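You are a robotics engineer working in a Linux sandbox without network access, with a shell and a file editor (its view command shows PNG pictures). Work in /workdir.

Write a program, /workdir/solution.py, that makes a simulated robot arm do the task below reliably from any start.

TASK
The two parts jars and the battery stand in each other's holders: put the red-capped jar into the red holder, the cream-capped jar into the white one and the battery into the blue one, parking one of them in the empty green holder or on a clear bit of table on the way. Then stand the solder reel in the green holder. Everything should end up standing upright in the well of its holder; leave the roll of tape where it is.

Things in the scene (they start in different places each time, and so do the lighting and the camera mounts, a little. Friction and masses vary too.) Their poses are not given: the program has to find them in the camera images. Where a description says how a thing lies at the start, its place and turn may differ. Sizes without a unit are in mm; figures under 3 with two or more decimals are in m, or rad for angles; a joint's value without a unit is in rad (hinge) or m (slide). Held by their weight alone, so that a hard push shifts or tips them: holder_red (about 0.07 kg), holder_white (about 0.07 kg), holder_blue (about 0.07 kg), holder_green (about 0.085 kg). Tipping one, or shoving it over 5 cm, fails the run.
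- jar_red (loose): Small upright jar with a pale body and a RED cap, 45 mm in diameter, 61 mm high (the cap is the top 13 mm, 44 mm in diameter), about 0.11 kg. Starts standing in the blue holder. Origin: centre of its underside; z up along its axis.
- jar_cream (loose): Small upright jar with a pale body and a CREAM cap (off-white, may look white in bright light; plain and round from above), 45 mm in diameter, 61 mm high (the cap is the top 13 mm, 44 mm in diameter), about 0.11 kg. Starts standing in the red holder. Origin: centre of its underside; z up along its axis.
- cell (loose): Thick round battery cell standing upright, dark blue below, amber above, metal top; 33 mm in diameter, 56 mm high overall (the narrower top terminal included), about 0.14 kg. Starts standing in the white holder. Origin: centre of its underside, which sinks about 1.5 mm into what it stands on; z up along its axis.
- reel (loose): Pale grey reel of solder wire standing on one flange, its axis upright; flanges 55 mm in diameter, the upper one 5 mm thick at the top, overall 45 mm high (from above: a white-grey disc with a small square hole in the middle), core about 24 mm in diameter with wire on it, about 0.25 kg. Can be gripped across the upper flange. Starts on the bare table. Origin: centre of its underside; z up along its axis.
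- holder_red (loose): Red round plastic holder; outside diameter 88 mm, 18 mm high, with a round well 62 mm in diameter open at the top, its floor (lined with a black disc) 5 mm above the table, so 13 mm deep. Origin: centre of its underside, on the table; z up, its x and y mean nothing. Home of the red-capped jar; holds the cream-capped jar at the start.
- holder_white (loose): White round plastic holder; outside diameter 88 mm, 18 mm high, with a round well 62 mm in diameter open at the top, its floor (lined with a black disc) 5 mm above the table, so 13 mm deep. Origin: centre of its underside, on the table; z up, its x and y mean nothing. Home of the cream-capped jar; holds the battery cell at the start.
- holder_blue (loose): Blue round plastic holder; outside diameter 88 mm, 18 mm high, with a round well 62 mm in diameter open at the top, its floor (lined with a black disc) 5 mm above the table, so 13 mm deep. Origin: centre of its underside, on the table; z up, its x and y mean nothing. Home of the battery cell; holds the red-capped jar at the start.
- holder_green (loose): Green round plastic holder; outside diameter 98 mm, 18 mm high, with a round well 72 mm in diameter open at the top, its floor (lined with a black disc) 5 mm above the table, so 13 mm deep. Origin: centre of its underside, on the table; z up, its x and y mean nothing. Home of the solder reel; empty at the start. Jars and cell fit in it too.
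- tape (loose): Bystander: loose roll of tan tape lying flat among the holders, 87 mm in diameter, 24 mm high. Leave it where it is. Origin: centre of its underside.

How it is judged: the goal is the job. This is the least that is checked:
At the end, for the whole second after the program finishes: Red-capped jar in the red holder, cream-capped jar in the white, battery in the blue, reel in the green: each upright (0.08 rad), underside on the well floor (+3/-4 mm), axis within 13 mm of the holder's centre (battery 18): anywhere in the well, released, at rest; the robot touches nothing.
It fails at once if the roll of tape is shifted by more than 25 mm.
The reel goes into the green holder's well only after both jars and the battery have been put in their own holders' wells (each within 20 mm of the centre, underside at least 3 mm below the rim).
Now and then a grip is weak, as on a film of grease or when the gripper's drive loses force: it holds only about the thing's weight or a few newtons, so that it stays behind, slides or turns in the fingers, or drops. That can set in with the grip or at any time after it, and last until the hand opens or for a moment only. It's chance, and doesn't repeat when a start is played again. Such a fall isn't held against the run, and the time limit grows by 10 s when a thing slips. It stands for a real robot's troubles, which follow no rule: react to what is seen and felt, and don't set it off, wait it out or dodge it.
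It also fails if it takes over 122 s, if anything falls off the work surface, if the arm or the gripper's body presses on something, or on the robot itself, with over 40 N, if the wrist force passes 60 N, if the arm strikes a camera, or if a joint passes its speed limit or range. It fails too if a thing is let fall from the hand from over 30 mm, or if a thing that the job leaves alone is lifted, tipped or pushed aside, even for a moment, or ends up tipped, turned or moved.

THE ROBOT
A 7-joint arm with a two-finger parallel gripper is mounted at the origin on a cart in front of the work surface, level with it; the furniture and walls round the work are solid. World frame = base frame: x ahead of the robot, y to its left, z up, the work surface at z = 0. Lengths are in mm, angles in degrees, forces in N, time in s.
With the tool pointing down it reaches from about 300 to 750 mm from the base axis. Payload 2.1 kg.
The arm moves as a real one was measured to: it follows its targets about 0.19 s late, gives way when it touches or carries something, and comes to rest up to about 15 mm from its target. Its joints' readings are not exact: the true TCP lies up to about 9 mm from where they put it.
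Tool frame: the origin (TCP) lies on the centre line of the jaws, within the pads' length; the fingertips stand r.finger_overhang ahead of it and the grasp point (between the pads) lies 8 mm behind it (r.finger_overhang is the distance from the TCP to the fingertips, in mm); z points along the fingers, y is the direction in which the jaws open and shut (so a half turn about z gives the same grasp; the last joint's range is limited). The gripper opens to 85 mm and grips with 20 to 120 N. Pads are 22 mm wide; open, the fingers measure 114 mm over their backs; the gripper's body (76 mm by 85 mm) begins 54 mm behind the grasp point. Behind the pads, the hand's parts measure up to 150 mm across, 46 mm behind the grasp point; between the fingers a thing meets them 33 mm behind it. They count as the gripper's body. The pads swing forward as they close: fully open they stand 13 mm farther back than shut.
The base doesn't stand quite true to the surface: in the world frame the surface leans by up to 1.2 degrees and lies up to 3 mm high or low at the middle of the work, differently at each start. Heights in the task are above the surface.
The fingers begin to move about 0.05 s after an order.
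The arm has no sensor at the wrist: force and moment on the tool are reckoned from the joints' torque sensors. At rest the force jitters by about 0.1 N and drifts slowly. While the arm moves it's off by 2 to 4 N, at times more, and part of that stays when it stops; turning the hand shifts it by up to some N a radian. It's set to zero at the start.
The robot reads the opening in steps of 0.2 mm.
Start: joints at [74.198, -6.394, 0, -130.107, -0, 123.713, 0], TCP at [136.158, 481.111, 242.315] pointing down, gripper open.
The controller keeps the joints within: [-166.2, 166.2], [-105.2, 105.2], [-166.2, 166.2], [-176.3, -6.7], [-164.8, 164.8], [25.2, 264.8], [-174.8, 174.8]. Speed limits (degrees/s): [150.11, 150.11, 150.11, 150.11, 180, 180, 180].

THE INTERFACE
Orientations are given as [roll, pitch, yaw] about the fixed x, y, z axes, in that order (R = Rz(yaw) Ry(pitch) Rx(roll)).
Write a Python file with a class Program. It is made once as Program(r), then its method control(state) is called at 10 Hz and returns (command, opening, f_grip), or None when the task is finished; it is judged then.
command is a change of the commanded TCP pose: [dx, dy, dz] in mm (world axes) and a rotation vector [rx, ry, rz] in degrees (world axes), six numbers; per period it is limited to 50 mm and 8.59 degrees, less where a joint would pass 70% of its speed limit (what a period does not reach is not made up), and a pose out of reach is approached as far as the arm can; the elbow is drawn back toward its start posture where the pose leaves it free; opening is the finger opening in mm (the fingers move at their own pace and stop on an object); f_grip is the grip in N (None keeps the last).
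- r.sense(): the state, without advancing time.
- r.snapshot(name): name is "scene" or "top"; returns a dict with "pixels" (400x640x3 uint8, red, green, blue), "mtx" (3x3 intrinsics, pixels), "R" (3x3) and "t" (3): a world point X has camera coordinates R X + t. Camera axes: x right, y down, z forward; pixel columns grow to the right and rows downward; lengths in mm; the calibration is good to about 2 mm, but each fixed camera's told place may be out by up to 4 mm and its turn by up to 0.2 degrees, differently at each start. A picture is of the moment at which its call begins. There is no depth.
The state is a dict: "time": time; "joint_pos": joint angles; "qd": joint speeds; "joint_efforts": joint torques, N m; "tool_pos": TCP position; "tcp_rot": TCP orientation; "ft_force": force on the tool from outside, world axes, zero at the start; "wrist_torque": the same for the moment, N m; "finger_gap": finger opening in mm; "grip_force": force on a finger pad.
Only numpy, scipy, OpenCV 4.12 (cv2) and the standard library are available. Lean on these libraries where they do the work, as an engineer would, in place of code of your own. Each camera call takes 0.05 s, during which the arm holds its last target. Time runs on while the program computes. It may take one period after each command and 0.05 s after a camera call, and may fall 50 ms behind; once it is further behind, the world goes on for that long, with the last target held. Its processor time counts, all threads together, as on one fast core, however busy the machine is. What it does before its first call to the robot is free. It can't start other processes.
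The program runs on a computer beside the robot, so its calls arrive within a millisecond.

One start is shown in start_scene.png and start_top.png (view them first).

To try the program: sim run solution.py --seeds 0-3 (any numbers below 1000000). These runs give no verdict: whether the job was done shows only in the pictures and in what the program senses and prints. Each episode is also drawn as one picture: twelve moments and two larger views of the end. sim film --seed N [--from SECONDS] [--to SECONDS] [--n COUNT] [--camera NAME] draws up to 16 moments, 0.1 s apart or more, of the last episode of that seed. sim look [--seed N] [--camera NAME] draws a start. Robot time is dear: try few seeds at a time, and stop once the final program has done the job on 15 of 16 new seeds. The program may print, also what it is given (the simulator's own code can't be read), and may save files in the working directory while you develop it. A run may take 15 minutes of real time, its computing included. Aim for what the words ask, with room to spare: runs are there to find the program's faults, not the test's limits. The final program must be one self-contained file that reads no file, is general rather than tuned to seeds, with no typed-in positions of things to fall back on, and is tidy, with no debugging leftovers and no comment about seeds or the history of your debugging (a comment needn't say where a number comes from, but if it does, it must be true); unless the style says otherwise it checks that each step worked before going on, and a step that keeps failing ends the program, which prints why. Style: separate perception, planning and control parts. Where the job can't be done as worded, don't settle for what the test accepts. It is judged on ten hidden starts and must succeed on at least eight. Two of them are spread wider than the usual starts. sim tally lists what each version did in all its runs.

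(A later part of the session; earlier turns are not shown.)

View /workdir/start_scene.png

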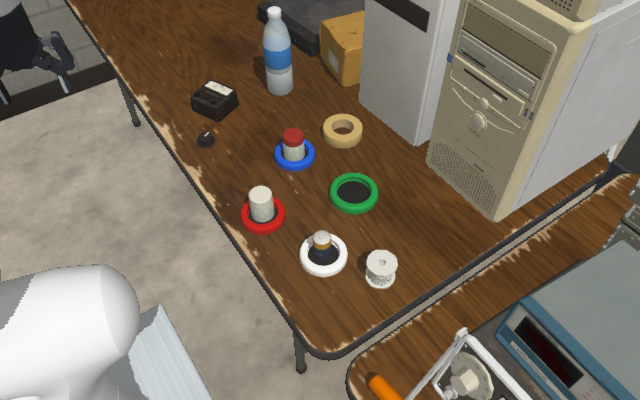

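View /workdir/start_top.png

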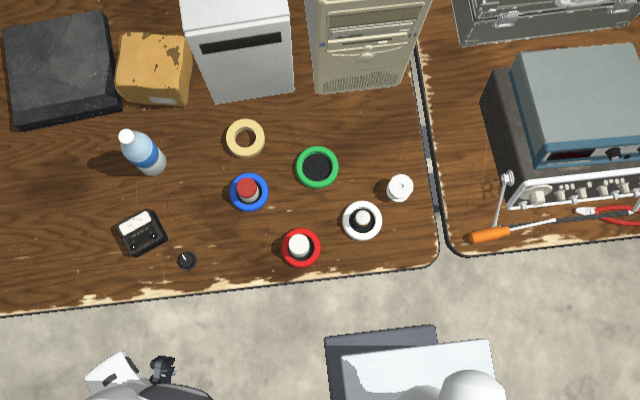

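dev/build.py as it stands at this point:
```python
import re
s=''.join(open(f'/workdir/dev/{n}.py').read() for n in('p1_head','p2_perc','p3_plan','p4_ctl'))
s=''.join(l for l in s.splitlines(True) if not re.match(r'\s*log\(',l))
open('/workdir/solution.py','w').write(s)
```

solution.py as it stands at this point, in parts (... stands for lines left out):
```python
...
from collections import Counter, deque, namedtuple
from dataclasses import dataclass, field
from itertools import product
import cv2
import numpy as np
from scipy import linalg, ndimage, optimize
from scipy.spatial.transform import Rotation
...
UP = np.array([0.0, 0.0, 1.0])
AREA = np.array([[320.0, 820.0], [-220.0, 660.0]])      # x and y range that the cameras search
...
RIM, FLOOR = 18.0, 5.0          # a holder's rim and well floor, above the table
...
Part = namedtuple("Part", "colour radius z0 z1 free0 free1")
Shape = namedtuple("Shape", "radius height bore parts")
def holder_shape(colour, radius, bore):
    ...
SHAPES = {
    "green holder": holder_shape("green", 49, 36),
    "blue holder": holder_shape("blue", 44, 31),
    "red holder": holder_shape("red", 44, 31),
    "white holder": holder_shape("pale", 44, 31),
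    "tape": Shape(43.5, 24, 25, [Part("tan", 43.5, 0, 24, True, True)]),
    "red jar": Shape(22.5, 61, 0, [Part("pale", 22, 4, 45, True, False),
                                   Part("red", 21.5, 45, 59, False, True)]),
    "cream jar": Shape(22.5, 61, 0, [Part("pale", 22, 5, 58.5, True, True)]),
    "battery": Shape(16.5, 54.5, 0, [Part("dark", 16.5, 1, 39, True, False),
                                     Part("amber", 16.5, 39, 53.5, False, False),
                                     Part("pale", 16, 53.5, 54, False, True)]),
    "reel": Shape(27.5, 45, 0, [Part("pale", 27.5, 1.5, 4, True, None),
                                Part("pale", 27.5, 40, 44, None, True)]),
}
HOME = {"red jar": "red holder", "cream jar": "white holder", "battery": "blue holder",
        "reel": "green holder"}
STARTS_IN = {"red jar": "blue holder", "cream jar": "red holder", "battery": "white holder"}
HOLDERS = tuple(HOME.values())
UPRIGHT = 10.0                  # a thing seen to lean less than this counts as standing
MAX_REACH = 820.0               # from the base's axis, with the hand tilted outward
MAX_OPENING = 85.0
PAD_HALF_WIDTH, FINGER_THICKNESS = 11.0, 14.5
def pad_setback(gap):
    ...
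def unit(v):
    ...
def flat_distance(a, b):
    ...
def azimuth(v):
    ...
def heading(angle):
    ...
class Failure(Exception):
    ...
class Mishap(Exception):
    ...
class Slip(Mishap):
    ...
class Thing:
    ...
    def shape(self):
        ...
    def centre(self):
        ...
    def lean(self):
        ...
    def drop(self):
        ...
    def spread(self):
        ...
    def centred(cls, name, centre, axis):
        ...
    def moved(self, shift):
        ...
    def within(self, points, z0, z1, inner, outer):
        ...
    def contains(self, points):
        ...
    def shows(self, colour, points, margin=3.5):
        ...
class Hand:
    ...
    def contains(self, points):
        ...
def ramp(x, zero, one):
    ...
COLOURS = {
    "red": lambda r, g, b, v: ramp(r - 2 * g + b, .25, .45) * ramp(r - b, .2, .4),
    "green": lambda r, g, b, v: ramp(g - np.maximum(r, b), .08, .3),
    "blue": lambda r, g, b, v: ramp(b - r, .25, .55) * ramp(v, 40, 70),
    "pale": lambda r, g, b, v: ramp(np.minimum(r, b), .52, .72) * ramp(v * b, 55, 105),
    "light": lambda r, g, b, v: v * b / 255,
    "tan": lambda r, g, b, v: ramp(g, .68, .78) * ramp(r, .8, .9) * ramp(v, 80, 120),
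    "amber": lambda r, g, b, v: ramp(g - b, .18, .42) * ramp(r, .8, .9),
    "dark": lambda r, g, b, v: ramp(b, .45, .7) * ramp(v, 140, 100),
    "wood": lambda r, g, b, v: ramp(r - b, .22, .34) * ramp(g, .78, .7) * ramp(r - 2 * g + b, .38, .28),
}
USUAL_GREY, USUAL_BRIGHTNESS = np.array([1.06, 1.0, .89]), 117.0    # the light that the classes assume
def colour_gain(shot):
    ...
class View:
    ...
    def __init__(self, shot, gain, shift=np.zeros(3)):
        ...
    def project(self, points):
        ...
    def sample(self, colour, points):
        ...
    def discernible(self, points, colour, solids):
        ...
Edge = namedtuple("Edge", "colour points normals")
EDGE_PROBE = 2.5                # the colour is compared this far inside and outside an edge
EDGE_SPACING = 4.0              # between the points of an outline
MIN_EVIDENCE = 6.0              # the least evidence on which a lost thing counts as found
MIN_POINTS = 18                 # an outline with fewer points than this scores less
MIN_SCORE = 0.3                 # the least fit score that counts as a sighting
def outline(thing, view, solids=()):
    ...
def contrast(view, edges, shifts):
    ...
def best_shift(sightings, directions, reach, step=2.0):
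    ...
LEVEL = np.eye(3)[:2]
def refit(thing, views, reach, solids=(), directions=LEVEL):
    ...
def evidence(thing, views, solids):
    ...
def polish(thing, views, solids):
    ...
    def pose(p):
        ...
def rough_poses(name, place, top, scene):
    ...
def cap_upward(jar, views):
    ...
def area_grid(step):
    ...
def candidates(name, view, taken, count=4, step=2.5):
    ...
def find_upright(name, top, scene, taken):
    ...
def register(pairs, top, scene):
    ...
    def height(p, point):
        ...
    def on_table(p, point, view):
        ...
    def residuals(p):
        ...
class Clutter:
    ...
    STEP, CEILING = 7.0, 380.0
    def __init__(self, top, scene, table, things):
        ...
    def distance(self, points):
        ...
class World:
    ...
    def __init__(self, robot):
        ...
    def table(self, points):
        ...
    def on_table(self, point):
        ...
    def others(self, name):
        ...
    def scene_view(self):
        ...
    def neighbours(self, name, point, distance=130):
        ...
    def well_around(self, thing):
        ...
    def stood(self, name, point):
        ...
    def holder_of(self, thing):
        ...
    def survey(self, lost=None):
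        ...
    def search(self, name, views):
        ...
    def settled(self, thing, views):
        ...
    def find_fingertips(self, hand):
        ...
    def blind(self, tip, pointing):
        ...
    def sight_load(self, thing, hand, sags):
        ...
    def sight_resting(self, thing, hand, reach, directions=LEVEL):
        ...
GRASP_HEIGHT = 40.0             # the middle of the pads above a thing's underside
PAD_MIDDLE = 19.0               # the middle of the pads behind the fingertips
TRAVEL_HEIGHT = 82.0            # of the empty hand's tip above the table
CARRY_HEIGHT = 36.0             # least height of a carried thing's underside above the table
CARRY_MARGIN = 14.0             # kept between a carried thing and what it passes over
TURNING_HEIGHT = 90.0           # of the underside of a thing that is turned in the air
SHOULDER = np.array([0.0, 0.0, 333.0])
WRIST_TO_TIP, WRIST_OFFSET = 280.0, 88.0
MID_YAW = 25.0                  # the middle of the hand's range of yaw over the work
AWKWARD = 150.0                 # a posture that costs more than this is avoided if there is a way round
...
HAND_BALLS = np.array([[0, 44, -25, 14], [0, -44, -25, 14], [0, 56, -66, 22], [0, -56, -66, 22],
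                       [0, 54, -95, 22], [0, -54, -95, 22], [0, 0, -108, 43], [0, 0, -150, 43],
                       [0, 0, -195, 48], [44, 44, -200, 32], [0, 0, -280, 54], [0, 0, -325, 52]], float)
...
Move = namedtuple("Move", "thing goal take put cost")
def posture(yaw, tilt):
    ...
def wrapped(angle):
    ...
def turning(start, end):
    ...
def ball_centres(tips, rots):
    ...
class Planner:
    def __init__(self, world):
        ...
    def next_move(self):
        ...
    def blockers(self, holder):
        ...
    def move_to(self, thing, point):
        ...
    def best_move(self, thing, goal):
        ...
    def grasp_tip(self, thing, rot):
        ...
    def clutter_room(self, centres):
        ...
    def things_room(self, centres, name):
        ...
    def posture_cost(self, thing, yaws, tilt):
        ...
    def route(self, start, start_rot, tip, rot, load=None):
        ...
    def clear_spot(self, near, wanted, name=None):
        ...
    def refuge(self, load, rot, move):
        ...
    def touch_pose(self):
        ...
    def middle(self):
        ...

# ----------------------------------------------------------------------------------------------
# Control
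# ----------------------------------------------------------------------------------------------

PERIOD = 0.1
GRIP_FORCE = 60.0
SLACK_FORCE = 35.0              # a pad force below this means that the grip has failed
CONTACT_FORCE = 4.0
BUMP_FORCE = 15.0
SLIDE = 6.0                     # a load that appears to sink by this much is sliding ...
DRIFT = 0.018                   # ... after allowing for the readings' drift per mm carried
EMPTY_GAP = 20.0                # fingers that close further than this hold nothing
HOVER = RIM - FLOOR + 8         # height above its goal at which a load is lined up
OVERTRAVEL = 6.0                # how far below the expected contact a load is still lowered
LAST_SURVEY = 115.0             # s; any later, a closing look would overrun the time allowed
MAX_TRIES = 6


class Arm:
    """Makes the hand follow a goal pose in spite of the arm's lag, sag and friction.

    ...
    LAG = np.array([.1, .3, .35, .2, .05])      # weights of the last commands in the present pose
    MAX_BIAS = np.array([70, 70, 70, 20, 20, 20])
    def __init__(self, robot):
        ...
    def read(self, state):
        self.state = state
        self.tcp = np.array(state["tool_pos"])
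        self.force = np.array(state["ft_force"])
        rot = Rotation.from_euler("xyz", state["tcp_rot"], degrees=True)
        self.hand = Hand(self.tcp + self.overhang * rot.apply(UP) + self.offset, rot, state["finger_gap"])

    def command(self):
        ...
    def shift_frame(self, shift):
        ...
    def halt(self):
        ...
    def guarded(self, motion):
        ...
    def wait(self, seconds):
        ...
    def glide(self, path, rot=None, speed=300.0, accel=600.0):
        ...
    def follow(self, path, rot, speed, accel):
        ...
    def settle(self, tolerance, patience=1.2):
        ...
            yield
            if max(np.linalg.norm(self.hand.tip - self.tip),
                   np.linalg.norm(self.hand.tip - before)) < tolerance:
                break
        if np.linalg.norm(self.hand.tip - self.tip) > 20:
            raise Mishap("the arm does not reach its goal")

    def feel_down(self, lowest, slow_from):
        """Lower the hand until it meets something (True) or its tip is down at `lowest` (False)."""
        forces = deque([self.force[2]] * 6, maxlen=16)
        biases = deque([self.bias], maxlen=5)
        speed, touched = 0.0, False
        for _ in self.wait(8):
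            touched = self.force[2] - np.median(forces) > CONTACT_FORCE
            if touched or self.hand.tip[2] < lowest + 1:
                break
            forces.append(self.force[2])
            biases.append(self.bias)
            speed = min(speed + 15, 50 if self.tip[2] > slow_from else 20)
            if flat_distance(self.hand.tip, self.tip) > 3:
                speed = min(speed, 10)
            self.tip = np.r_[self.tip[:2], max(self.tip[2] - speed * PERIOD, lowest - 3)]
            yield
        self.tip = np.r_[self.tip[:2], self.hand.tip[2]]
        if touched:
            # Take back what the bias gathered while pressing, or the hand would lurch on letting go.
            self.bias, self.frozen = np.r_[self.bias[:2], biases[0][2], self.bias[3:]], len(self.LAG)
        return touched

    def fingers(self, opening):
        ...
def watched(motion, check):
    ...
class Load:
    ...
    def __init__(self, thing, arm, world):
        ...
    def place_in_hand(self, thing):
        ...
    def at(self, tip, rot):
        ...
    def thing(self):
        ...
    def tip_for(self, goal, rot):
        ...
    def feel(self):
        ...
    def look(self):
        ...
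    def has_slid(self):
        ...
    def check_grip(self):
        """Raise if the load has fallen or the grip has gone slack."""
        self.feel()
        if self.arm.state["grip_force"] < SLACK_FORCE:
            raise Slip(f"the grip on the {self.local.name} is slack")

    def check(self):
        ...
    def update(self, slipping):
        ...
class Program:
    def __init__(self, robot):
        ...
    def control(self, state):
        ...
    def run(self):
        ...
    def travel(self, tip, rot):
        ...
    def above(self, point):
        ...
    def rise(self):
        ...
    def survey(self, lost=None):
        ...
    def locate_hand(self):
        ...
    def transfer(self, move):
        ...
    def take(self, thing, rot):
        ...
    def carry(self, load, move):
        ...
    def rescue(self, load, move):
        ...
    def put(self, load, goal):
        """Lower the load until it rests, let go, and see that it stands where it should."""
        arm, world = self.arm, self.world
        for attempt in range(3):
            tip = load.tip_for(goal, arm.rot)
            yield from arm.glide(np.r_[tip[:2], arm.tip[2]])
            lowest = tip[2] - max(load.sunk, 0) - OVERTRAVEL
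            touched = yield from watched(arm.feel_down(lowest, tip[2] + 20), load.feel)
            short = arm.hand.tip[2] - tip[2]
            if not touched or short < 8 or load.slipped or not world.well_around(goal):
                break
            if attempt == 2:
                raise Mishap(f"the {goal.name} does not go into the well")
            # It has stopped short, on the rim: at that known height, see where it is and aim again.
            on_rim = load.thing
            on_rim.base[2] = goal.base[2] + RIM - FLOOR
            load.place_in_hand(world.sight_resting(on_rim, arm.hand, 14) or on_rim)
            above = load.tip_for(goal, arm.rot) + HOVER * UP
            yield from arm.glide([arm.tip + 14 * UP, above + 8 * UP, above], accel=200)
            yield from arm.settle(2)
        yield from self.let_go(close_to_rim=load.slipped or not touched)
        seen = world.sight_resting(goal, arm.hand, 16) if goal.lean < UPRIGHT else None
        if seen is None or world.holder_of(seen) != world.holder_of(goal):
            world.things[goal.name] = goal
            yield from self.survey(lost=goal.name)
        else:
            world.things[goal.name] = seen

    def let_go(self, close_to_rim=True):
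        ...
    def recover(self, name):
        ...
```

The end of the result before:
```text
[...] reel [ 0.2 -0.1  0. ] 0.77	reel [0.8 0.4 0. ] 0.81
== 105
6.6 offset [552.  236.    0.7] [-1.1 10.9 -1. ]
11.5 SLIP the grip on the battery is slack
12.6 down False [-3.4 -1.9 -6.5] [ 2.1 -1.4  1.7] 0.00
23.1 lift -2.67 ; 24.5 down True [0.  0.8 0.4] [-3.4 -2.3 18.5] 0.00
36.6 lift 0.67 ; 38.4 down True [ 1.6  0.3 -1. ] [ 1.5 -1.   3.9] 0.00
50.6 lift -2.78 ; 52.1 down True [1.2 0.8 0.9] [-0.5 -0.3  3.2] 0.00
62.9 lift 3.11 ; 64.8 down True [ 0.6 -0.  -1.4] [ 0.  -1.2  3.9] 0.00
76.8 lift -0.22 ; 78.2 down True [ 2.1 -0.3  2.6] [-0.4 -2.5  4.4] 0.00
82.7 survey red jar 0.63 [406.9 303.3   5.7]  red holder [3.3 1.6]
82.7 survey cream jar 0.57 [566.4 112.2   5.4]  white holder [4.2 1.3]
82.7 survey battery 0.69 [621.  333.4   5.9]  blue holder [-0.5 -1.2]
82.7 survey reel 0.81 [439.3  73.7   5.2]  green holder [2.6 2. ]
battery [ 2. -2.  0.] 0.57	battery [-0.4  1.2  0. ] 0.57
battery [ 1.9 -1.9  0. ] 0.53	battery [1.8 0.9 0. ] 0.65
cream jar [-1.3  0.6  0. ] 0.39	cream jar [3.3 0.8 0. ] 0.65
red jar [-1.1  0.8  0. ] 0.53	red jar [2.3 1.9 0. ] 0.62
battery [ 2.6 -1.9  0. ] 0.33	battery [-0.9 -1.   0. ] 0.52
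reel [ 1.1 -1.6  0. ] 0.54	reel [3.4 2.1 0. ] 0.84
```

```bash
cd /workdir; python3 - <<'E'
s=open('dev/p4_ctl.py').read()
s=s.replace('''    def feel_down(self, lowest, slow_from):
        """Lower the hand until it meets something (True) or its tip is down at `lowest` (False)."""
''','''    def feel_down(self, level, slow_from, overtravel=0.0):
        """Lower the hand until it meets something (True) or its tip is down at `level` (False).

        The overtravel beyond that is used only while the grip is firm enough for contact to be felt.
        """
''')
s=s.replace('''            touched = self.force[2] - np.median(forces) > CONTACT_FORCE
''','''            lowest = level if self.slack else level - overtravel
            touched = self.force[2] - np.median(forces) > CONTACT_FORCE
''')
s=s.replace('''        self.force = np.array(state["ft_force"])
''','''        self.force = np.array(state["ft_force"])
        self.slack = state["grip_force"] < SLACK_FORCE
''').replace('if self.arm.state["grip_force"] < SLACK_FORCE:','if self.arm.slack:')
s=s.replace('''            lowest = tip[2] - max(load.sunk, 0) - OVERTRAVEL
            touched = yield from watched(arm.feel_down(lowest, tip[2] + 20), load.feel)
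''','''            descent = arm.feel_down(tip[2] - max(load.sunk, 0), tip[2] + 20, 0 if load.slipped else OVERTRAVEL)
            touched = yield from watched(descent, load.feel)
''').replace("short < 8 or","short < ON_RIM or")
s=s.replace("LAST_SURVEY =","ON_RIM = 10.0                   # a load that stops this far short of a well's floor is on the rim\nLAST_SURVEY =")
s=s.replace("# a pad force below this means that the grip has failed","# a pad force below this means that the grip has gone slack")
open('dev/p4_ctl.py','w').write(s)
E
python3 dev/build.py; sed -n '/^# Perception/,/^class Arm/p' solution.py | sed -n '95,700p'
```

```bash
cd /workdir; sim run solution.py --seeds 200-203 | sed 's/(forces smoothed.*limit)//'
```

```text
        angle = np.linspace(-1.45, 1.45, int(np.pi * part.radius / EDGE_SPACING))[:, None]
        for z, free, sign in ((part.z0, part.free0, -1), (part.z1, part.free1, 1)):
            if free is None:
                continue
            half = -front if free and sign * (axis @ sight) > 0 else front
            radial = np.cos(angle) * half + np.sin(angle) * side
            normal = unit(np.cross(np.cross(axis, radial), sight))
            points.append(thing.base + z * axis + part.radius * radial)
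            normals.append(normal * np.sign(sign * normal @ axis)[:, None])
        z = np.linspace(part.z0, part.z1, int(length / EDGE_SPACING) + 2)[1:-1, None]
        for sign in (-1, 1):
            points.append(thing.base + z * axis + sign * part.radius * side)
            normals.append(np.tile(sign * side, (len(z), 1)))
        points, normals = np.vstack(points), np.vstack(normals)
        seen = view.discernible(points, part.colour, solids)
        if seen.any():
            edges.append(Edge(part.colour, points[seen], normals[seen]))
    return edges


def contrast(view, edges, shifts):
    """For each shift of the edges, how much more of their colour lies inside than outside (0..1)."""
    total = np.zeros(len(shifts))
    for colour, points, normals in edges:
        for sign in (1, -1):
            probes = points - sign * EDGE_PROBE * normals + shifts[:, None]
            total += sign * view.sample(colour, probes).sum(axis=1)
    return total / max(sum(len(edge.points) for edge in edges), MIN_POINTS)


def best_shift(sightings, directions, reach, step=2.0):
    """Search along the directions for the shift that best fits (view, edges) pairs; with its score."""
    shift = np.zeros(3)
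    offsets = [np.arange(-r, r + step / 2, step) for r in np.broadcast_to(reach, len(directions))]
    for _ in range(3):
        shifts = shift + np.array(list(product(*offsets))) @ np.array(directions)
        scores = np.mean([contrast(view, edges, shifts) for view, edges in sightings], axis=0)
        shift = shifts[scores.argmax()]
        step /= 3
        offsets = [np.arange(-2, 3) * step] * len(directions)
    return shift, scores.max()


LEVEL = np.eye(3)[:2]


def refit(thing, views, reach, solids=(), directions=LEVEL):
    """Slide a thing to where it fits the views best; returns it and its score."""
    for r in (reach, 1.0):
        sightings = [(view, outline(thing, view, solids)) for view in views]
        shift, score = best_shift(sightings, directions, r, step=min(np.max(r), 2))
        thing = thing.moved(shift)
    return thing, score


def evidence(thing, views, solids):
    """How much of the pictures a pose explains: edge points that fit count for it, others against."""
    total = 0.0
    for view in views:
        edges = outline(thing, view, solids)
        count = sum(len(edge.points) for edge in edges)
        total += contrast(view, edges, np.zeros((1, 3)))[0] * max(count, MIN_POINTS) - .2 * count
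    return total


def polish(thing, views, solids):
    """Refine a thing's place and lean together."""
    across = linalg.null_space(thing.axis[None])

    def pose(p):
        return Thing.centred(thing.name, thing.centre + p[:3], unit(thing.axis + across @ p[3:] / 30))

    best = optimize.minimize(lambda p: -evidence(pose(p), views, solids), np.zeros(5), method="Nelder-Mead",
                             options={"initial_simplex": 3 * np.eye(6, 5) - .5, "maxfev": 70})
    return pose(best.x)


def rough_poses(name, place, top, scene):
    """Poses of a thing resting near a place on the table, each with a rough score."""
    span = np.arange(-28, 29, 4.0)
    shifts = np.array(list(product(span, span, [0.0])))
    for lean, step in ((0, 360), (22, 45), (48, 30), (72, 20), (90, 15)):
        # Only level things can rest on top of a holder or the tape; others reach the table or a floor.
        heights = np.arange(-2, 27 if lean in (0, 90) else 11, 2.5) - FLOOR
        for angle in range(0, 360, step):
            axis = np.cos(np.radians(lean)) * UP + np.sin(np.radians(lean)) * heading(angle)
            guess = Thing.centred(name, place, axis)
            guess = guess.moved((guess.drop + FLOOR) * UP)
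            scores = contrast(top, outline(guess, top), shifts)
            guess = guess.moved(shifts[scores.argmax()])
            ray = unit(top.eye - guess.centre) * heights[:, None]
            height_scores = contrast(scene, outline(guess, scene), ray)
            yield scores.max() + height_scores.max(), guess.moved(ray[height_scores.argmax()])


def cap_upward(jar, views):
    """A lying cream jar has the same outline both ways round; its cap is the lighter end."""
    lighter = 0.0
    for view in views:
        sight = view.eye - jar.centre
        facing = unit(sight - (sight @ jar.axis) * jar.axis)
        angles = np.linspace(-.6, .6, 9)[:, None]
        around = np.cos(angles) * facing + np.sin(angles) * np.cross(jar.axis, facing)
        along = np.arange(10, 27, 2.0)[:, None, None] * jar.axis
        for end in (1, -1):
            bands = jar.centre + jar.shape.radius * around + end * along
            lighter += end * view.sample("light", bands).mean(axis=1).max()
    return jar if lighter > 0 else Thing.centred(jar.name, jar.centre, -jar.axis)


def area_grid(step):
    x, y = (np.arange(low, high, step) for low, high in AREA)
    return np.stack(np.meshgrid(x, y, [0.0], indexing="ij"), axis=-1)[:, :, 0]


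def candidates(name, view, taken, count=4, step=2.5):
    """Likely places of an upright thing: where its top face shows in the top camera's picture."""
    shape = SHAPES[name]
    grid = area_grid(step)
    picture = view.sample(shape.parts[-1].colour, grid + shape.height * UP)
    span = np.arange(-24, 25) * step
    radius = np.hypot(*np.meshgrid(span, span))
    face = (radius < shape.radius) & (radius >= shape.bore)
    around = (radius < shape.radius + 10) & ~face
    match = cv2.filter2D(picture, -1, face / face.sum() - around / around.sum())
    for thing in taken:
        match[flat_distance(grid, thing.base) < thing.shape.radius + shape.radius - 15] = -1
    for _ in range(count):
        place = grid[np.unravel_index(match.argmax(), match.shape)]
        match[flat_distance(grid, place) < shape.radius] = -1
        yield Thing(name, place.copy())


def find_upright(name, top, scene, taken):
    """Find a thing standing on the table; returns it as each camera places it at z = 0."""
    best, best_score = None, 0.3
    for guess in candidates(name, top, taken):
        from_top, score_top = refit(guess, [top], 6)
        from_scene, score_scene = refit(from_top, [scene], 18, taken)
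        score = np.sqrt(max(score_top, 0) * max(score_scene, 0))
        if name in HOLDERS:
            middle = np.array([18 * heading(angle) for angle in range(0, 360, 30)])
            score *= 1 - .7 * top.sample("wood", from_top.base + middle).mean()     # the tape shows wood there
        if score > best_score:
            best, best_score = (from_top, from_scene), score
    if best is None:
        raise Failure(f"cannot find the {name} in the pictures")
    return best


def register(pairs, top, scene):
    """From things seen by both cameras: the table's plane and the top camera's shift."""
    middle = np.mean([a.base for a, _ in pairs], axis=0)

    def height(p, point):
        return p[0] + p[1:3] @ (point - middle)[:2]

    def on_table(p, point, view):
        ray = (view.eye - point) / view.eye[2]
        return point + ray * height(p, point + ray * height(p, point))

    def residuals(p):
        gaps = [(on_table(p, a.base, top) - on_table(p, b.base, scene))[:2] + p[3:] for a, b in pairs]
        return np.r_[np.ravel(gaps) / 0.7, p / [3, .015, .015, 4, 4]]

    p = optimize.least_squares(residuals, np.zeros(5), loss="soft_l1").x
    plane = np.r_[p[1:3], height(p, np.zeros(3))]
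    return plane, np.r_[p[3:], 0.0]


class Clutter:
    """Distances to whatever else stands on the table, from the cameras' silhouettes of it."""
    STEP, CEILING = 7.0, 380.0

    def __init__(self, top, scene, table, things):
        grid = area_grid(self.STEP)
        grid[..., 2] = table(grid)
        self.origin = np.r_[AREA[:, 0], 0.0]
        free = (top.sample("wood", grid) > .5) | (scene.sample("wood", grid) > .5)
        for thing in things:
            slant = (thing.base - top.eye) * thing.shape.height / top.eye[2]
            for share in (0, .6, 1.2):
                free |= flat_distance(grid, thing.base + share * slant) < thing.shape.radius + 8
        footprint = ndimage.binary_opening(~free)
        columns = grid[footprint][:, None] + np.arange(0, self.CEILING, self.STEP)[:, None] * UP
        solid = (top.sample("wood", columns) < .5) & (scene.sample("wood", columns) < .5)
        voxels = np.zeros(footprint.shape + solid.shape[1:], bool)
        voxels[footprint] = np.logical_and.accumulate(solid, axis=1)
        self.field = ndimage.distance_transform_edt(~voxels) * self.STEP - self.STEP / 2

    def distance(self, points):
        index = np.moveaxis((points - self.origin) / self.STEP, -1, 0)
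        return ndimage.map_coordinates(self.field, index, order=1, mode="nearest")


class World:
    """Where everything is, as last seen."""

    def __init__(self, robot):
        self.robot = robot
        shots = robot.snapshot("top"), robot.snapshot("scene")
        self.top_gain, self.scene_gain = map(colour_gain, shots)
        top, scene = View(shots[0], self.top_gain), View(shots[1], self.scene_gain)
        pairs = []
        for name in (*HOLDERS, "tape", "reel"):
            pairs.append(find_upright(name, top, scene, [a for a, _ in pairs]))
        self.plane, self.top_shift = register(pairs, top, scene)
        self.scene_eye = scene.eye
        views = View(shots[0], self.top_gain, self.top_shift), scene
        self.things = {}
        for thing, _ in pairs:
            guess = Thing(thing.name, self.on_table(thing.base + self.top_shift))
            self.things[thing.name] = refit(guess, views, 6)[0]
        for name, holder in STARTS_IN.items():
            guess = Thing(name, self.things[holder].base + FLOOR * UP)
            self.things[name], score = refit(guess, views, 16, self.others(name))
            if score < MIN_SCORE / 2:
                raise Failure(f"cannot find the {name} in the {holder}")
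        self.clutter = Clutter(*views, self.table, self.things.values())

    def table(self, points):
        return np.asarray(points)[..., :2] @ self.plane[:2] + self.plane[2]

    def on_table(self, point):
        return np.r_[point[:2], self.table(point)]

    def others(self, name):
        return [thing for thing in self.things.values() if thing.name != name]

    def scene_view(self):
        return View(self.robot.snapshot("scene"), self.scene_gain)

    def neighbours(self, name, point, distance=130):
        return [thing for thing in self.others(name) if flat_distance(thing.base, point) < distance]

    def well_around(self, thing):
        """The holder whose well the thing's underside fits into, seen from above; or None."""
        for name in HOLDERS:
            holder = self.things[name]
            if flat_distance(holder.base, thing.base) < holder.shape.bore - thing.shape.radius + 3:
                return holder
        return None

    def stood(self, name, point):
        """The thing standing upright at a point, on the table or on the floor of a well."""
        thing = Thing(name, self.on_table(point))
        return thing.moved(FLOOR * UP) if self.well_around(thing) else thing

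    def holder_of(self, thing):
        """The name of the holder in whose well the thing stands, or None."""
        holder = self.well_around(thing)
        if holder and thing.lean < UPRIGHT and thing.base[2] < holder.base[2] + FLOOR + 7:
            return holder.name
        return None

    def survey(self, lost=None):
        """With the arm out of the way, see again where everything is; `lost` may be anywhere."""
        views = View(self.robot.snapshot("top"), self.top_gain, self.top_shift), self.scene_view()
        for name in (*HOLDERS, "tape"):
            thing = self.things[name]
            seen, score = refit(thing, views, 24, self.neighbours(name, thing.base))
            if score > .3:
                self.things[name] = seen
        for name in sorted(HOME, key=lambda n: n == lost):
            thing = self.things[name]
            solids = self.neighbours(name, thing.base)
            seen, score = refit(thing, views, 10, solids)
            if name == lost or thing.lean > UPRIGHT or score < MIN_SCORE:
                seen = self.search(name, views)
            else:
                seen = self.settled(polish(seen, views, solids), views)
            self.things[name] = seen

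    def search(self, name, views):
        """Look for a thing in any pose: in the free holders and wherever the table is not bare."""
        top, scene = views
        others = self.others(name)
        grid = area_grid(3.0)
        grid[..., 2] = self.table(grid) + 20
        strange = (top.sample("wood", grid) < .5) & (self.clutter.distance(grid - 20 * UP) > 8)
        strange &= flat_distance(grid, np.zeros(3)) < MAX_REACH
        for other in others:
            strange &= flat_distance(grid, other.centre) > other.spread + 5
        labels, count = ndimage.label(ndimage.binary_opening(strange, iterations=2))
        blobs = sorted((grid[labels == i + 1] for i in range(count)), key=len)[-3:]
        places = [blob.mean(axis=0) for blob in blobs] + [self.things[name].centre]
        taken = [self.holder_of(other) for other in others if other.name in HOME]
        places += [self.things[holder].base for holder in (*HOLDERS, "tape") if holder not in taken]
        guesses = [guess for i, place in enumerate(places)
                   if not any(flat_distance(place, earlier) < 10 for earlier in places[:i])
                   for guess in rough_poses(name, self.on_table(place), top, scene)]
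        guesses = [guess for _, guess in sorted(guesses, key=lambda entry: -entry[0])
                   if not any(other.contains(guess.centre) for other in others if other.name in HOME)]
        fits = []
        for guess in guesses[:12]:
            solids = self.neighbours(name, guess.base)
            fit, _ = refit(guess, views, 2, solids, np.eye(3))
            fits.append((evidence(fit, views, solids), fit))
        best = max(fits, key=lambda entry: entry[0])[1]
        solids = self.neighbours(name, best.base)
        best = self.settled(polish(best, views, solids), views)
        if evidence(best, views, solids) < MIN_EVIDENCE:
            raise Failure(f"cannot find the {name} any more")
        return cap_upward(best, views) if name == "cream jar" and best.lean > 60 else best

    def settled(self, thing, views):
        """Prefer the plain explanations: that the thing stands upright, or lies flat on the table."""
        solids = self.neighbours(thing.name, thing.base)
        standing, _ = refit(self.stood(thing.name, thing.centre), views, 4, solids)
< truncated lines 310-338 >
... hide its fingers."""
        return np.sum(pointing * unit((tip - self.scene_eye) * [1, 1, 0]), axis=-1) > .42

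    def sight_load(self, thing, hand, sags):
        """How far a held thing appears beside and above where it should be; None if it is not seen.

        It is also looked for lower down, by about each of the sags.
        """
        if self.blind(hand.tip, hand.rot.apply(UP)):
            return None
        view = self.scene_view()
        directions = [unit(np.cross(UP, thing.base - view.eye)), UP]
        solids = [hand, *self.neighbours(thing.name, thing.base, 180)]
        seen, score = refit(thing, [view], 4, solids, directions)
        for sag in sags:
            lower, lower_score = refit(thing.moved(-sag * UP), [view], (4, 10), solids, directions)
            if lower_score > max(score + .15, .35):
                seen, score = lower, lower_score
        return seen.base - thing.base if score > MIN_SCORE else None

    def sight_resting(self, thing, hand, reach, directions=LEVEL):
        """Refit a thing of known height, and a holder under it, with the hand about; None if not seen."""
        if self.blind(hand.tip, hand.rot.apply(UP)):
            return None
        view = self.scene_view()
        for holder in self.neighbours(thing.name, thing.base, 45):
            if holder.name in HOLDERS:
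                solids = [hand, thing, *self.neighbours(holder.name, holder.base)]
                seen, score = refit(holder, [view], 14, solids)
                if score > .45 and flat_distance(seen.base, holder.base) > 1.5:
                    self.things[holder.name] = seen
        solids = [hand, *self.neighbours(thing.name, thing.base)]
        seen, score = refit(thing, [view], reach, solids, directions)
        return seen if score > MIN_SCORE else None


# ----------------------------------------------------------------------------------------------
# Planning
# ----------------------------------------------------------------------------------------------

GRASP_HEIGHT = 40.0             # the middle of the pads above a thing's underside
PAD_MIDDLE = 19.0               # the middle of the pads behind the fingertips
TRAVEL_HEIGHT = 82.0            # of the empty hand's tip above the table
CARRY_HEIGHT = 36.0             # least height of a carried thing's underside above the table
CARRY_MARGIN = 14.0             # kept between a carried thing and what it passes over
TURNING_HEIGHT = 90.0           # of the underside of a thing that is turned in the air
SHOULDER = np.array([0.0, 0.0, 333.0])
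WRIST_TO_TIP, WRIST_OFFSET = 280.0, 88.0
MID_YAW = 25.0                  # the middle of the hand's range of yaw over the work
AWKWARD = 150.0                 # a posture that costs more than this is avoided if there is a way round

# Balls that cover the hand and wrist: x, y, z in the tool frame from the tip, and radius.
HAND_BALLS = np.array([[0, 44, -25, 14], [0, -44, -25, 14], [0, 56, -66, 22], [0, -56, -66, 22],
                       [0, 54, -95, 22], [0, -54, -95, 22], [0, 0, -108, 43], [0, 0, -150, 43],
                       [0, 0, -195, 48], [44, 44, -200, 32], [0, 0, -280, 54], [0, 0, -325, 52]], float)

# Take `thing` with the hand turned to `take`; set it down as `goal` with the hand turned to `put`.
Move = namedtuple("Move", "thing goal take put cost")


def posture(yaw, tilt):
    """The tool pointing down, its fingers swung toward the heading `yaw` about the jaws' axis."""
    yaw, tilt = np.broadcast_arrays(yaw, tilt)
    return Rotation.from_euler("xyz", np.stack([np.full(yaw.shape, 180), -tilt, yaw], -1), degrees=True)


def wrapped(angle):
    return (angle + 180) % 360 - 180


def turning(start, end):
    """The orientation as a function of progress 0..1, by yaw and tilt so that the wrist never winds up."""
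    a, b = (rot.as_euler("xyz", degrees=True) for rot in (start, end))
    for angles in (a, b):
        angles[0] %= 360
        angles[2] = wrapped(angles[2] - MID_YAW) + MID_YAW
    return lambda u: Rotation.from_euler("xyz", a + u * (b - a), degrees=True)


def ball_centres(tips, rots):
    return tips[..., None, :] + HAND_BALLS[:, :3] @ np.swapaxes(rots.as_matrix(), -1, -2)


class Planner:
    def __init__(self, world):
        self.world = world

    def next_move(self):
        """The next move, or None when everything is home."""
        world, things = self.world, self.world.things
        astray = [name for name in HOME if world.holder_of(things[name]) != HOME[name]]
        if not astray:
            return None
        if astray != ["reel"]:
            astray = [name for name in astray if name != "reel"]
        for name in sorted(astray, key=lambda n: things[n].lean < UPRIGHT):
            if not set(self.blockers(HOME[name])) - {name}:
                return self.move_to(things[name], things[HOME[name]].base)
        blockers = [blocker for name in astray for blocker in self.blockers(HOME[name]) if blocker != name]
        name = min(blockers, key=lambda n: SHAPES[n].radius)
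        spare = HOME["reel"]
        if name == "reel" or self.blockers(spare):
            return self.move_to(things[name], self.clear_spot(things[name].base, 70, name))
        return self.move_to(things[name], things[spare].base)

    def blockers(self, holder):
        """The names of the things that stand in a holder or lie over its well."""
        holder = self.world.things[holder]
        return [name for name in HOME for thing in [self.world.things[name]]
                if flat_distance(thing.centre, holder.base) < holder.shape.bore + thing.spread + 5]

    def move_to(self, thing, point):
        """Stand the thing at a point; one lying awkwardly is first laid the right way on clear table."""
        goal = self.world.stood(thing.name, point)
        move = self.best_move(thing, goal)
        if move.cost < AWKWARD or thing.lean < 60:
            return move
        options = [(move.cost, move)]
        spots = [self.clear_spot(near, 70, thing.name) for near in (thing.centre, self.middle())]
        for spot, side, skew in product(spots, (-90, 90), (-30, 0, 30)):
            axis = heading(azimuth(spot) + side + skew)
            laid = Thing.centred(thing.name, spot + thing.shape.radius * UP, axis)
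            first = self.best_move(thing, laid)
            options.append((first.cost + self.best_move(laid, goal).cost + AWKWARD / 2, first))
        return min(options, key=lambda option: option[0])[1]

    def best_move(self, thing, goal):
        """The cheapest pair of hand postures that carry the thing into the goal's pose."""
        all_yaws = MID_YAW + np.arange(-155, 156, 5.0)
        if thing.lean < UPRIGHT:
            options = [(all_yaws, tilt, all_yaws, tilt) for tilt in range(0, 21, 5)]
        else:
            options = []
            for flip, sign in ((0, 1), (180, -1)):
                yaw = np.array([azimuth(thing.axis) + flip])
                put_yaws = all_yaws if goal.lean < UPRIGHT else np.array([azimuth(goal.axis) + flip])
                for tilt in range(-55, 56, 10):
                    put_tilt = tilt + sign * (thing.lean - goal.lean)
                    if abs(put_tilt) <= 56:
                        options.append((yaw, tilt, put_yaws, put_tilt))
        best = None
        for take_yaws, take_tilt, put_yaws, put_tilt in options:
            take_costs = self.posture_cost(thing, take_yaws, take_tilt)
            put_costs = self.posture_cost(goal, put_yaws, put_tilt)
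            turns = np.abs(wrapped(take_yaws - azimuth(thing.base))[:, None]
                           - wrapped(put_yaws - azimuth(goal.base)))
            costs = take_costs[:, None] + put_costs + np.maximum(turns - 110, 0) ** 2 / 10
            i, j = np.unravel_index(costs.argmin(), costs.shape)
            if best is None or costs[i, j] < best.cost:
                best = Move(thing, goal, posture(take_yaws[i], take_tilt), posture(put_yaws[j], put_tilt),
                            costs[i, j])
        return best

    def grasp_tip(self, thing, rot):
        """Where the hand's tip must be to hold the thing between the pads, clear of the table."""
        setback = pad_setback(2 * thing.shape.radius)
        along = np.interp(abs(rot.apply(UP) @ thing.axis), [0, .6], [thing.shape.height / 2, GRASP_HEIGHT])
        tip = thing.base + np.multiply.outer(along, thing.axis) + (PAD_MIDDLE + setback) * rot.apply(UP)
        lowest = self.world.table(tip) + 4 + PAD_HALF_WIDTH * np.abs(rot.as_matrix()[..., 2, 0])
        tip[..., 2] = np.maximum(tip[..., 2], lowest)
        return tip

    def clutter_room(self, centres):
        """The least distance between the hand's balls and the clutter."""
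        return (self.world.clutter.distance(centres) - HAND_BALLS[:, 3]).min(axis=-1)

    def things_room(self, centres, name):
        """The least distance between the hand's balls and the things other than the named one."""
        room = np.full(centres.shape[:-1], np.inf)
        for other in self.world.others(name):
            beside = flat_distance(centres, other.centre) - other.spread
            above = centres[..., 2] - other.centre[2] - other.drop
            room = np.minimum(room, np.hypot(np.maximum(beside, 0), np.maximum(above, 0)))
        return (room - HAND_BALLS[:, 3]).min(axis=-1)

    def posture_cost(self, thing, yaws, tilt):
        """Prefers room round the hand, easy reach, and the scene camera looking between the fingers."""
        rots = posture(yaws, tilt)
        tips, pointing = self.grasp_tip(thing, rots), rots.apply(UP)
        centres = ball_centres(tips, rots)
        arm = tips - WRIST_TO_TIP * pointing - SHOULDER
        outward = unit(arm - np.sum(arm * pointing, axis=-1, keepdims=True) * pointing)
        stretch = np.linalg.norm(arm - WRIST_OFFSET * outward, axis=-1)
        straight_wrist = np.degrees(np.arcsin(pointing @ heading(azimuth(thing.base))))
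        twist = np.abs(wrapped(yaws - azimuth(thing.base)))
        askew = np.abs(wrapped(yaws - azimuth(thing.base - self.world.scene_eye)))
        return (np.maximum(30 - self.clutter_room(centres), 0) ** 2 / 6
                + np.maximum(12 - self.things_room(centres, thing.name), 0) ** 2 / 2
                + np.maximum(stretch - 630, 0) ** 2 / 50 + np.maximum(310 - stretch, 0) ** 2 / 30
                + np.maximum(twist - 120, 0) ** 2 / 5 + np.minimum(askew, 55) ** 2 / 100
                + np.maximum(straight_wrist - 22, 0) ** 2 / 3 + 20 * self.world.blind(tips, pointing)
                + np.minimum(abs(tilt), 25) / 2 + np.maximum(abs(tilt) - 45, 0))

    def route(self, start, start_rot, tip, rot, load=None):
        """A gently bowed path for the hand's tip; with a load, it also avoids passing over things.

        Returns the path and the height above the table that the load's underside needs.
        """
        u = np.linspace(0, 1, 25)[:, None]
        bows = np.array(list(product(np.linspace(-.8, .8, 11), repeat=2)))
        bowing = (bows[:, :1, None] * (1 - u) + bows[:, 1:, None] * u) * 3 * u * (1 - u)
        paths = start + u * (tip - start) + bowing * np.cross(UP, tip - start)
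        steps = np.linalg.norm(np.diff(paths, axis=1), axis=-1).mean(axis=1, keepdims=True)
        room = self.clutter_room(ball_centres(paths, turning(start_rot, rot)(u)))
        toll = 1 + np.maximum(25 - room, 0) ** 2 / 10
        toll += np.maximum(np.abs(flat_distance(paths, SHOULDER) - 560) - 170, 0) / 3
        heights = np.full(len(paths), CARRY_HEIGHT)
        if load is not None:
            spots = paths + (load.base - start)
            toll += 3 * ramp(self.world.clutter.distance(spots * [1, 1, 0]), 70, 30)
            toll += 5 * ramp(spots[..., 0] - AREA[0, 0], 70, 30)
            for other in self.world.others(load.name):
                gap = flat_distance(spots, other.centre) - other.spread - load.spread
                top = other.centre[2] + other.drop - self.world.table(other.base)
                near = (gap < (FINGER_THICKNESS + 12 if top > 30 else 8)).any(axis=1)
                heights[near] = np.maximum(heights[near], top + CARRY_MARGIN)
                toll += 3 * ramp(gap, 15, -5)
        best = ((toll * steps).sum(axis=1) + 8 * heights).argmin()
        return paths[best], heights[best]

    def clear_spot(self, near, wanted, name=None):
        """A bare bit of table with `wanted` room all round, close to `near` if there is a choice."""
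        grid = area_grid(8).reshape(-1, 3)
        room = np.minimum(self.world.clutter.distance(grid) - 20, grid[:, 0] - AREA[0, 0] - 20)
        for other in self.world.others(name):
            room = np.minimum(room, flat_distance(grid, other.centre) - other.spread)
        cost = (flat_distance(grid, near) + 12 * np.maximum(wanted - room, 0)
                + 5 * np.maximum(flat_distance(grid, SHOULDER) - 660, 0))
        return self.world.on_table(grid[cost.argmin()])

    def refuge(self, load, rot, move):
        """The nearest place to put down a slipping load, and the hand's posture there."""
        places = [(move.goal, move.put)]
        if move.thing.lean < UPRIGHT:
            spot = self.clear_spot(load.base, load.shape.radius + 18, load.name)
            places += [(self.world.things[load.name], move.take), (Thing(load.name, spot), rot)]
        return min(places, key=lambda place: flat_distance(place[0].base, load.base))

    def touch_pose(self):
        """A bare spot amid the holders at which the scene camera sees the shut fingers side by side."""
        spot = self.clear_spot(self.middle(), 60)
        turns = np.arange(-30, 31, 5.0)
        rots = posture(azimuth(spot - self.world.scene_eye) + turns, 0)
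        room = self.clutter_room(ball_centres(spot, rots))
        return spot, rots[(np.minimum(room, 30) - np.abs(turns) / 5).argmax()]

    def middle(self):
        return np.mean([self.world.things[name].base for name in HOLDERS], axis=0)


# ----------------------------------------------------------------------------------------------
# Control
# ----------------------------------------------------------------------------------------------

PERIOD = 0.1
GRIP_FORCE = 60.0
SLACK_FORCE = 35.0              # a pad force below this means that the grip has gone slack
CONTACT_FORCE = 4.0
BUMP_FORCE = 15.0
SLIDE = 6.0                     # a load that appears to sink by this much is sliding ...
DRIFT = 0.018                   # ... after allowing for the readings' drift per mm carried
EMPTY_GAP = 20.0                # fingers that close further than this hold nothing
HOVER = RIM - FLOOR + 8         # height above its goal at which a load is lined up
OVERTRAVEL = 6.0                # how far below the expected contact a load is still lowered
ON_RIM = 10.0                   # a load that stops this far short of a well's floor is on the rim
LAST_SURVEY = 115.0             # s; any later, a closing look would overrun the time allowed
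MAX_TRIES = 6
```

```text
seed 200: ran (77.12 s, 0.92 s of it while the program computed)
  peaks : {'wrist_N': 9.41, 'joint_speed': 0.34}
  printed:
    Done: everything stands in its holder.
seed 201: ran (84.71 s, 1.01 s of it while the program computed)
  peaks : {'wrist_N': 9.04, 'joint_speed': 0.24}
  printed:
    64.5 s: the grip on the reel is slack; putting it down.
    Done: everything stands in its holder.
seed 202: ran (95.91 s, 1.01 s of it while the program computed)
  peaks : {'wrist_N': 11.55, 'joint_speed': 0.32}
  printed:
    37.8 s: the grip on the red jar is slack; putting it down.
    47.6 s: the grip on the red jar is slack; putting it down.
    Done: everything stands in its holder.
seed 203: ran (71.61 s, 1.01 s of it while the program computed)
  peaks : {'wrist_N': 10.34, 'joint_speed': 0.37}
  printed:
    Done: everything stands in its holder.
seed 200 drawn, picture: /workdir/pics/film_63_200.png
seed 201 drawn, picture: /workdir/pics/film_63_201.png
seed 202 drawn, picture: /workdir/pics/film_63_202.png
seed 203 drawn, picture: /workdir/pics/film_63_203.png
4 run
```

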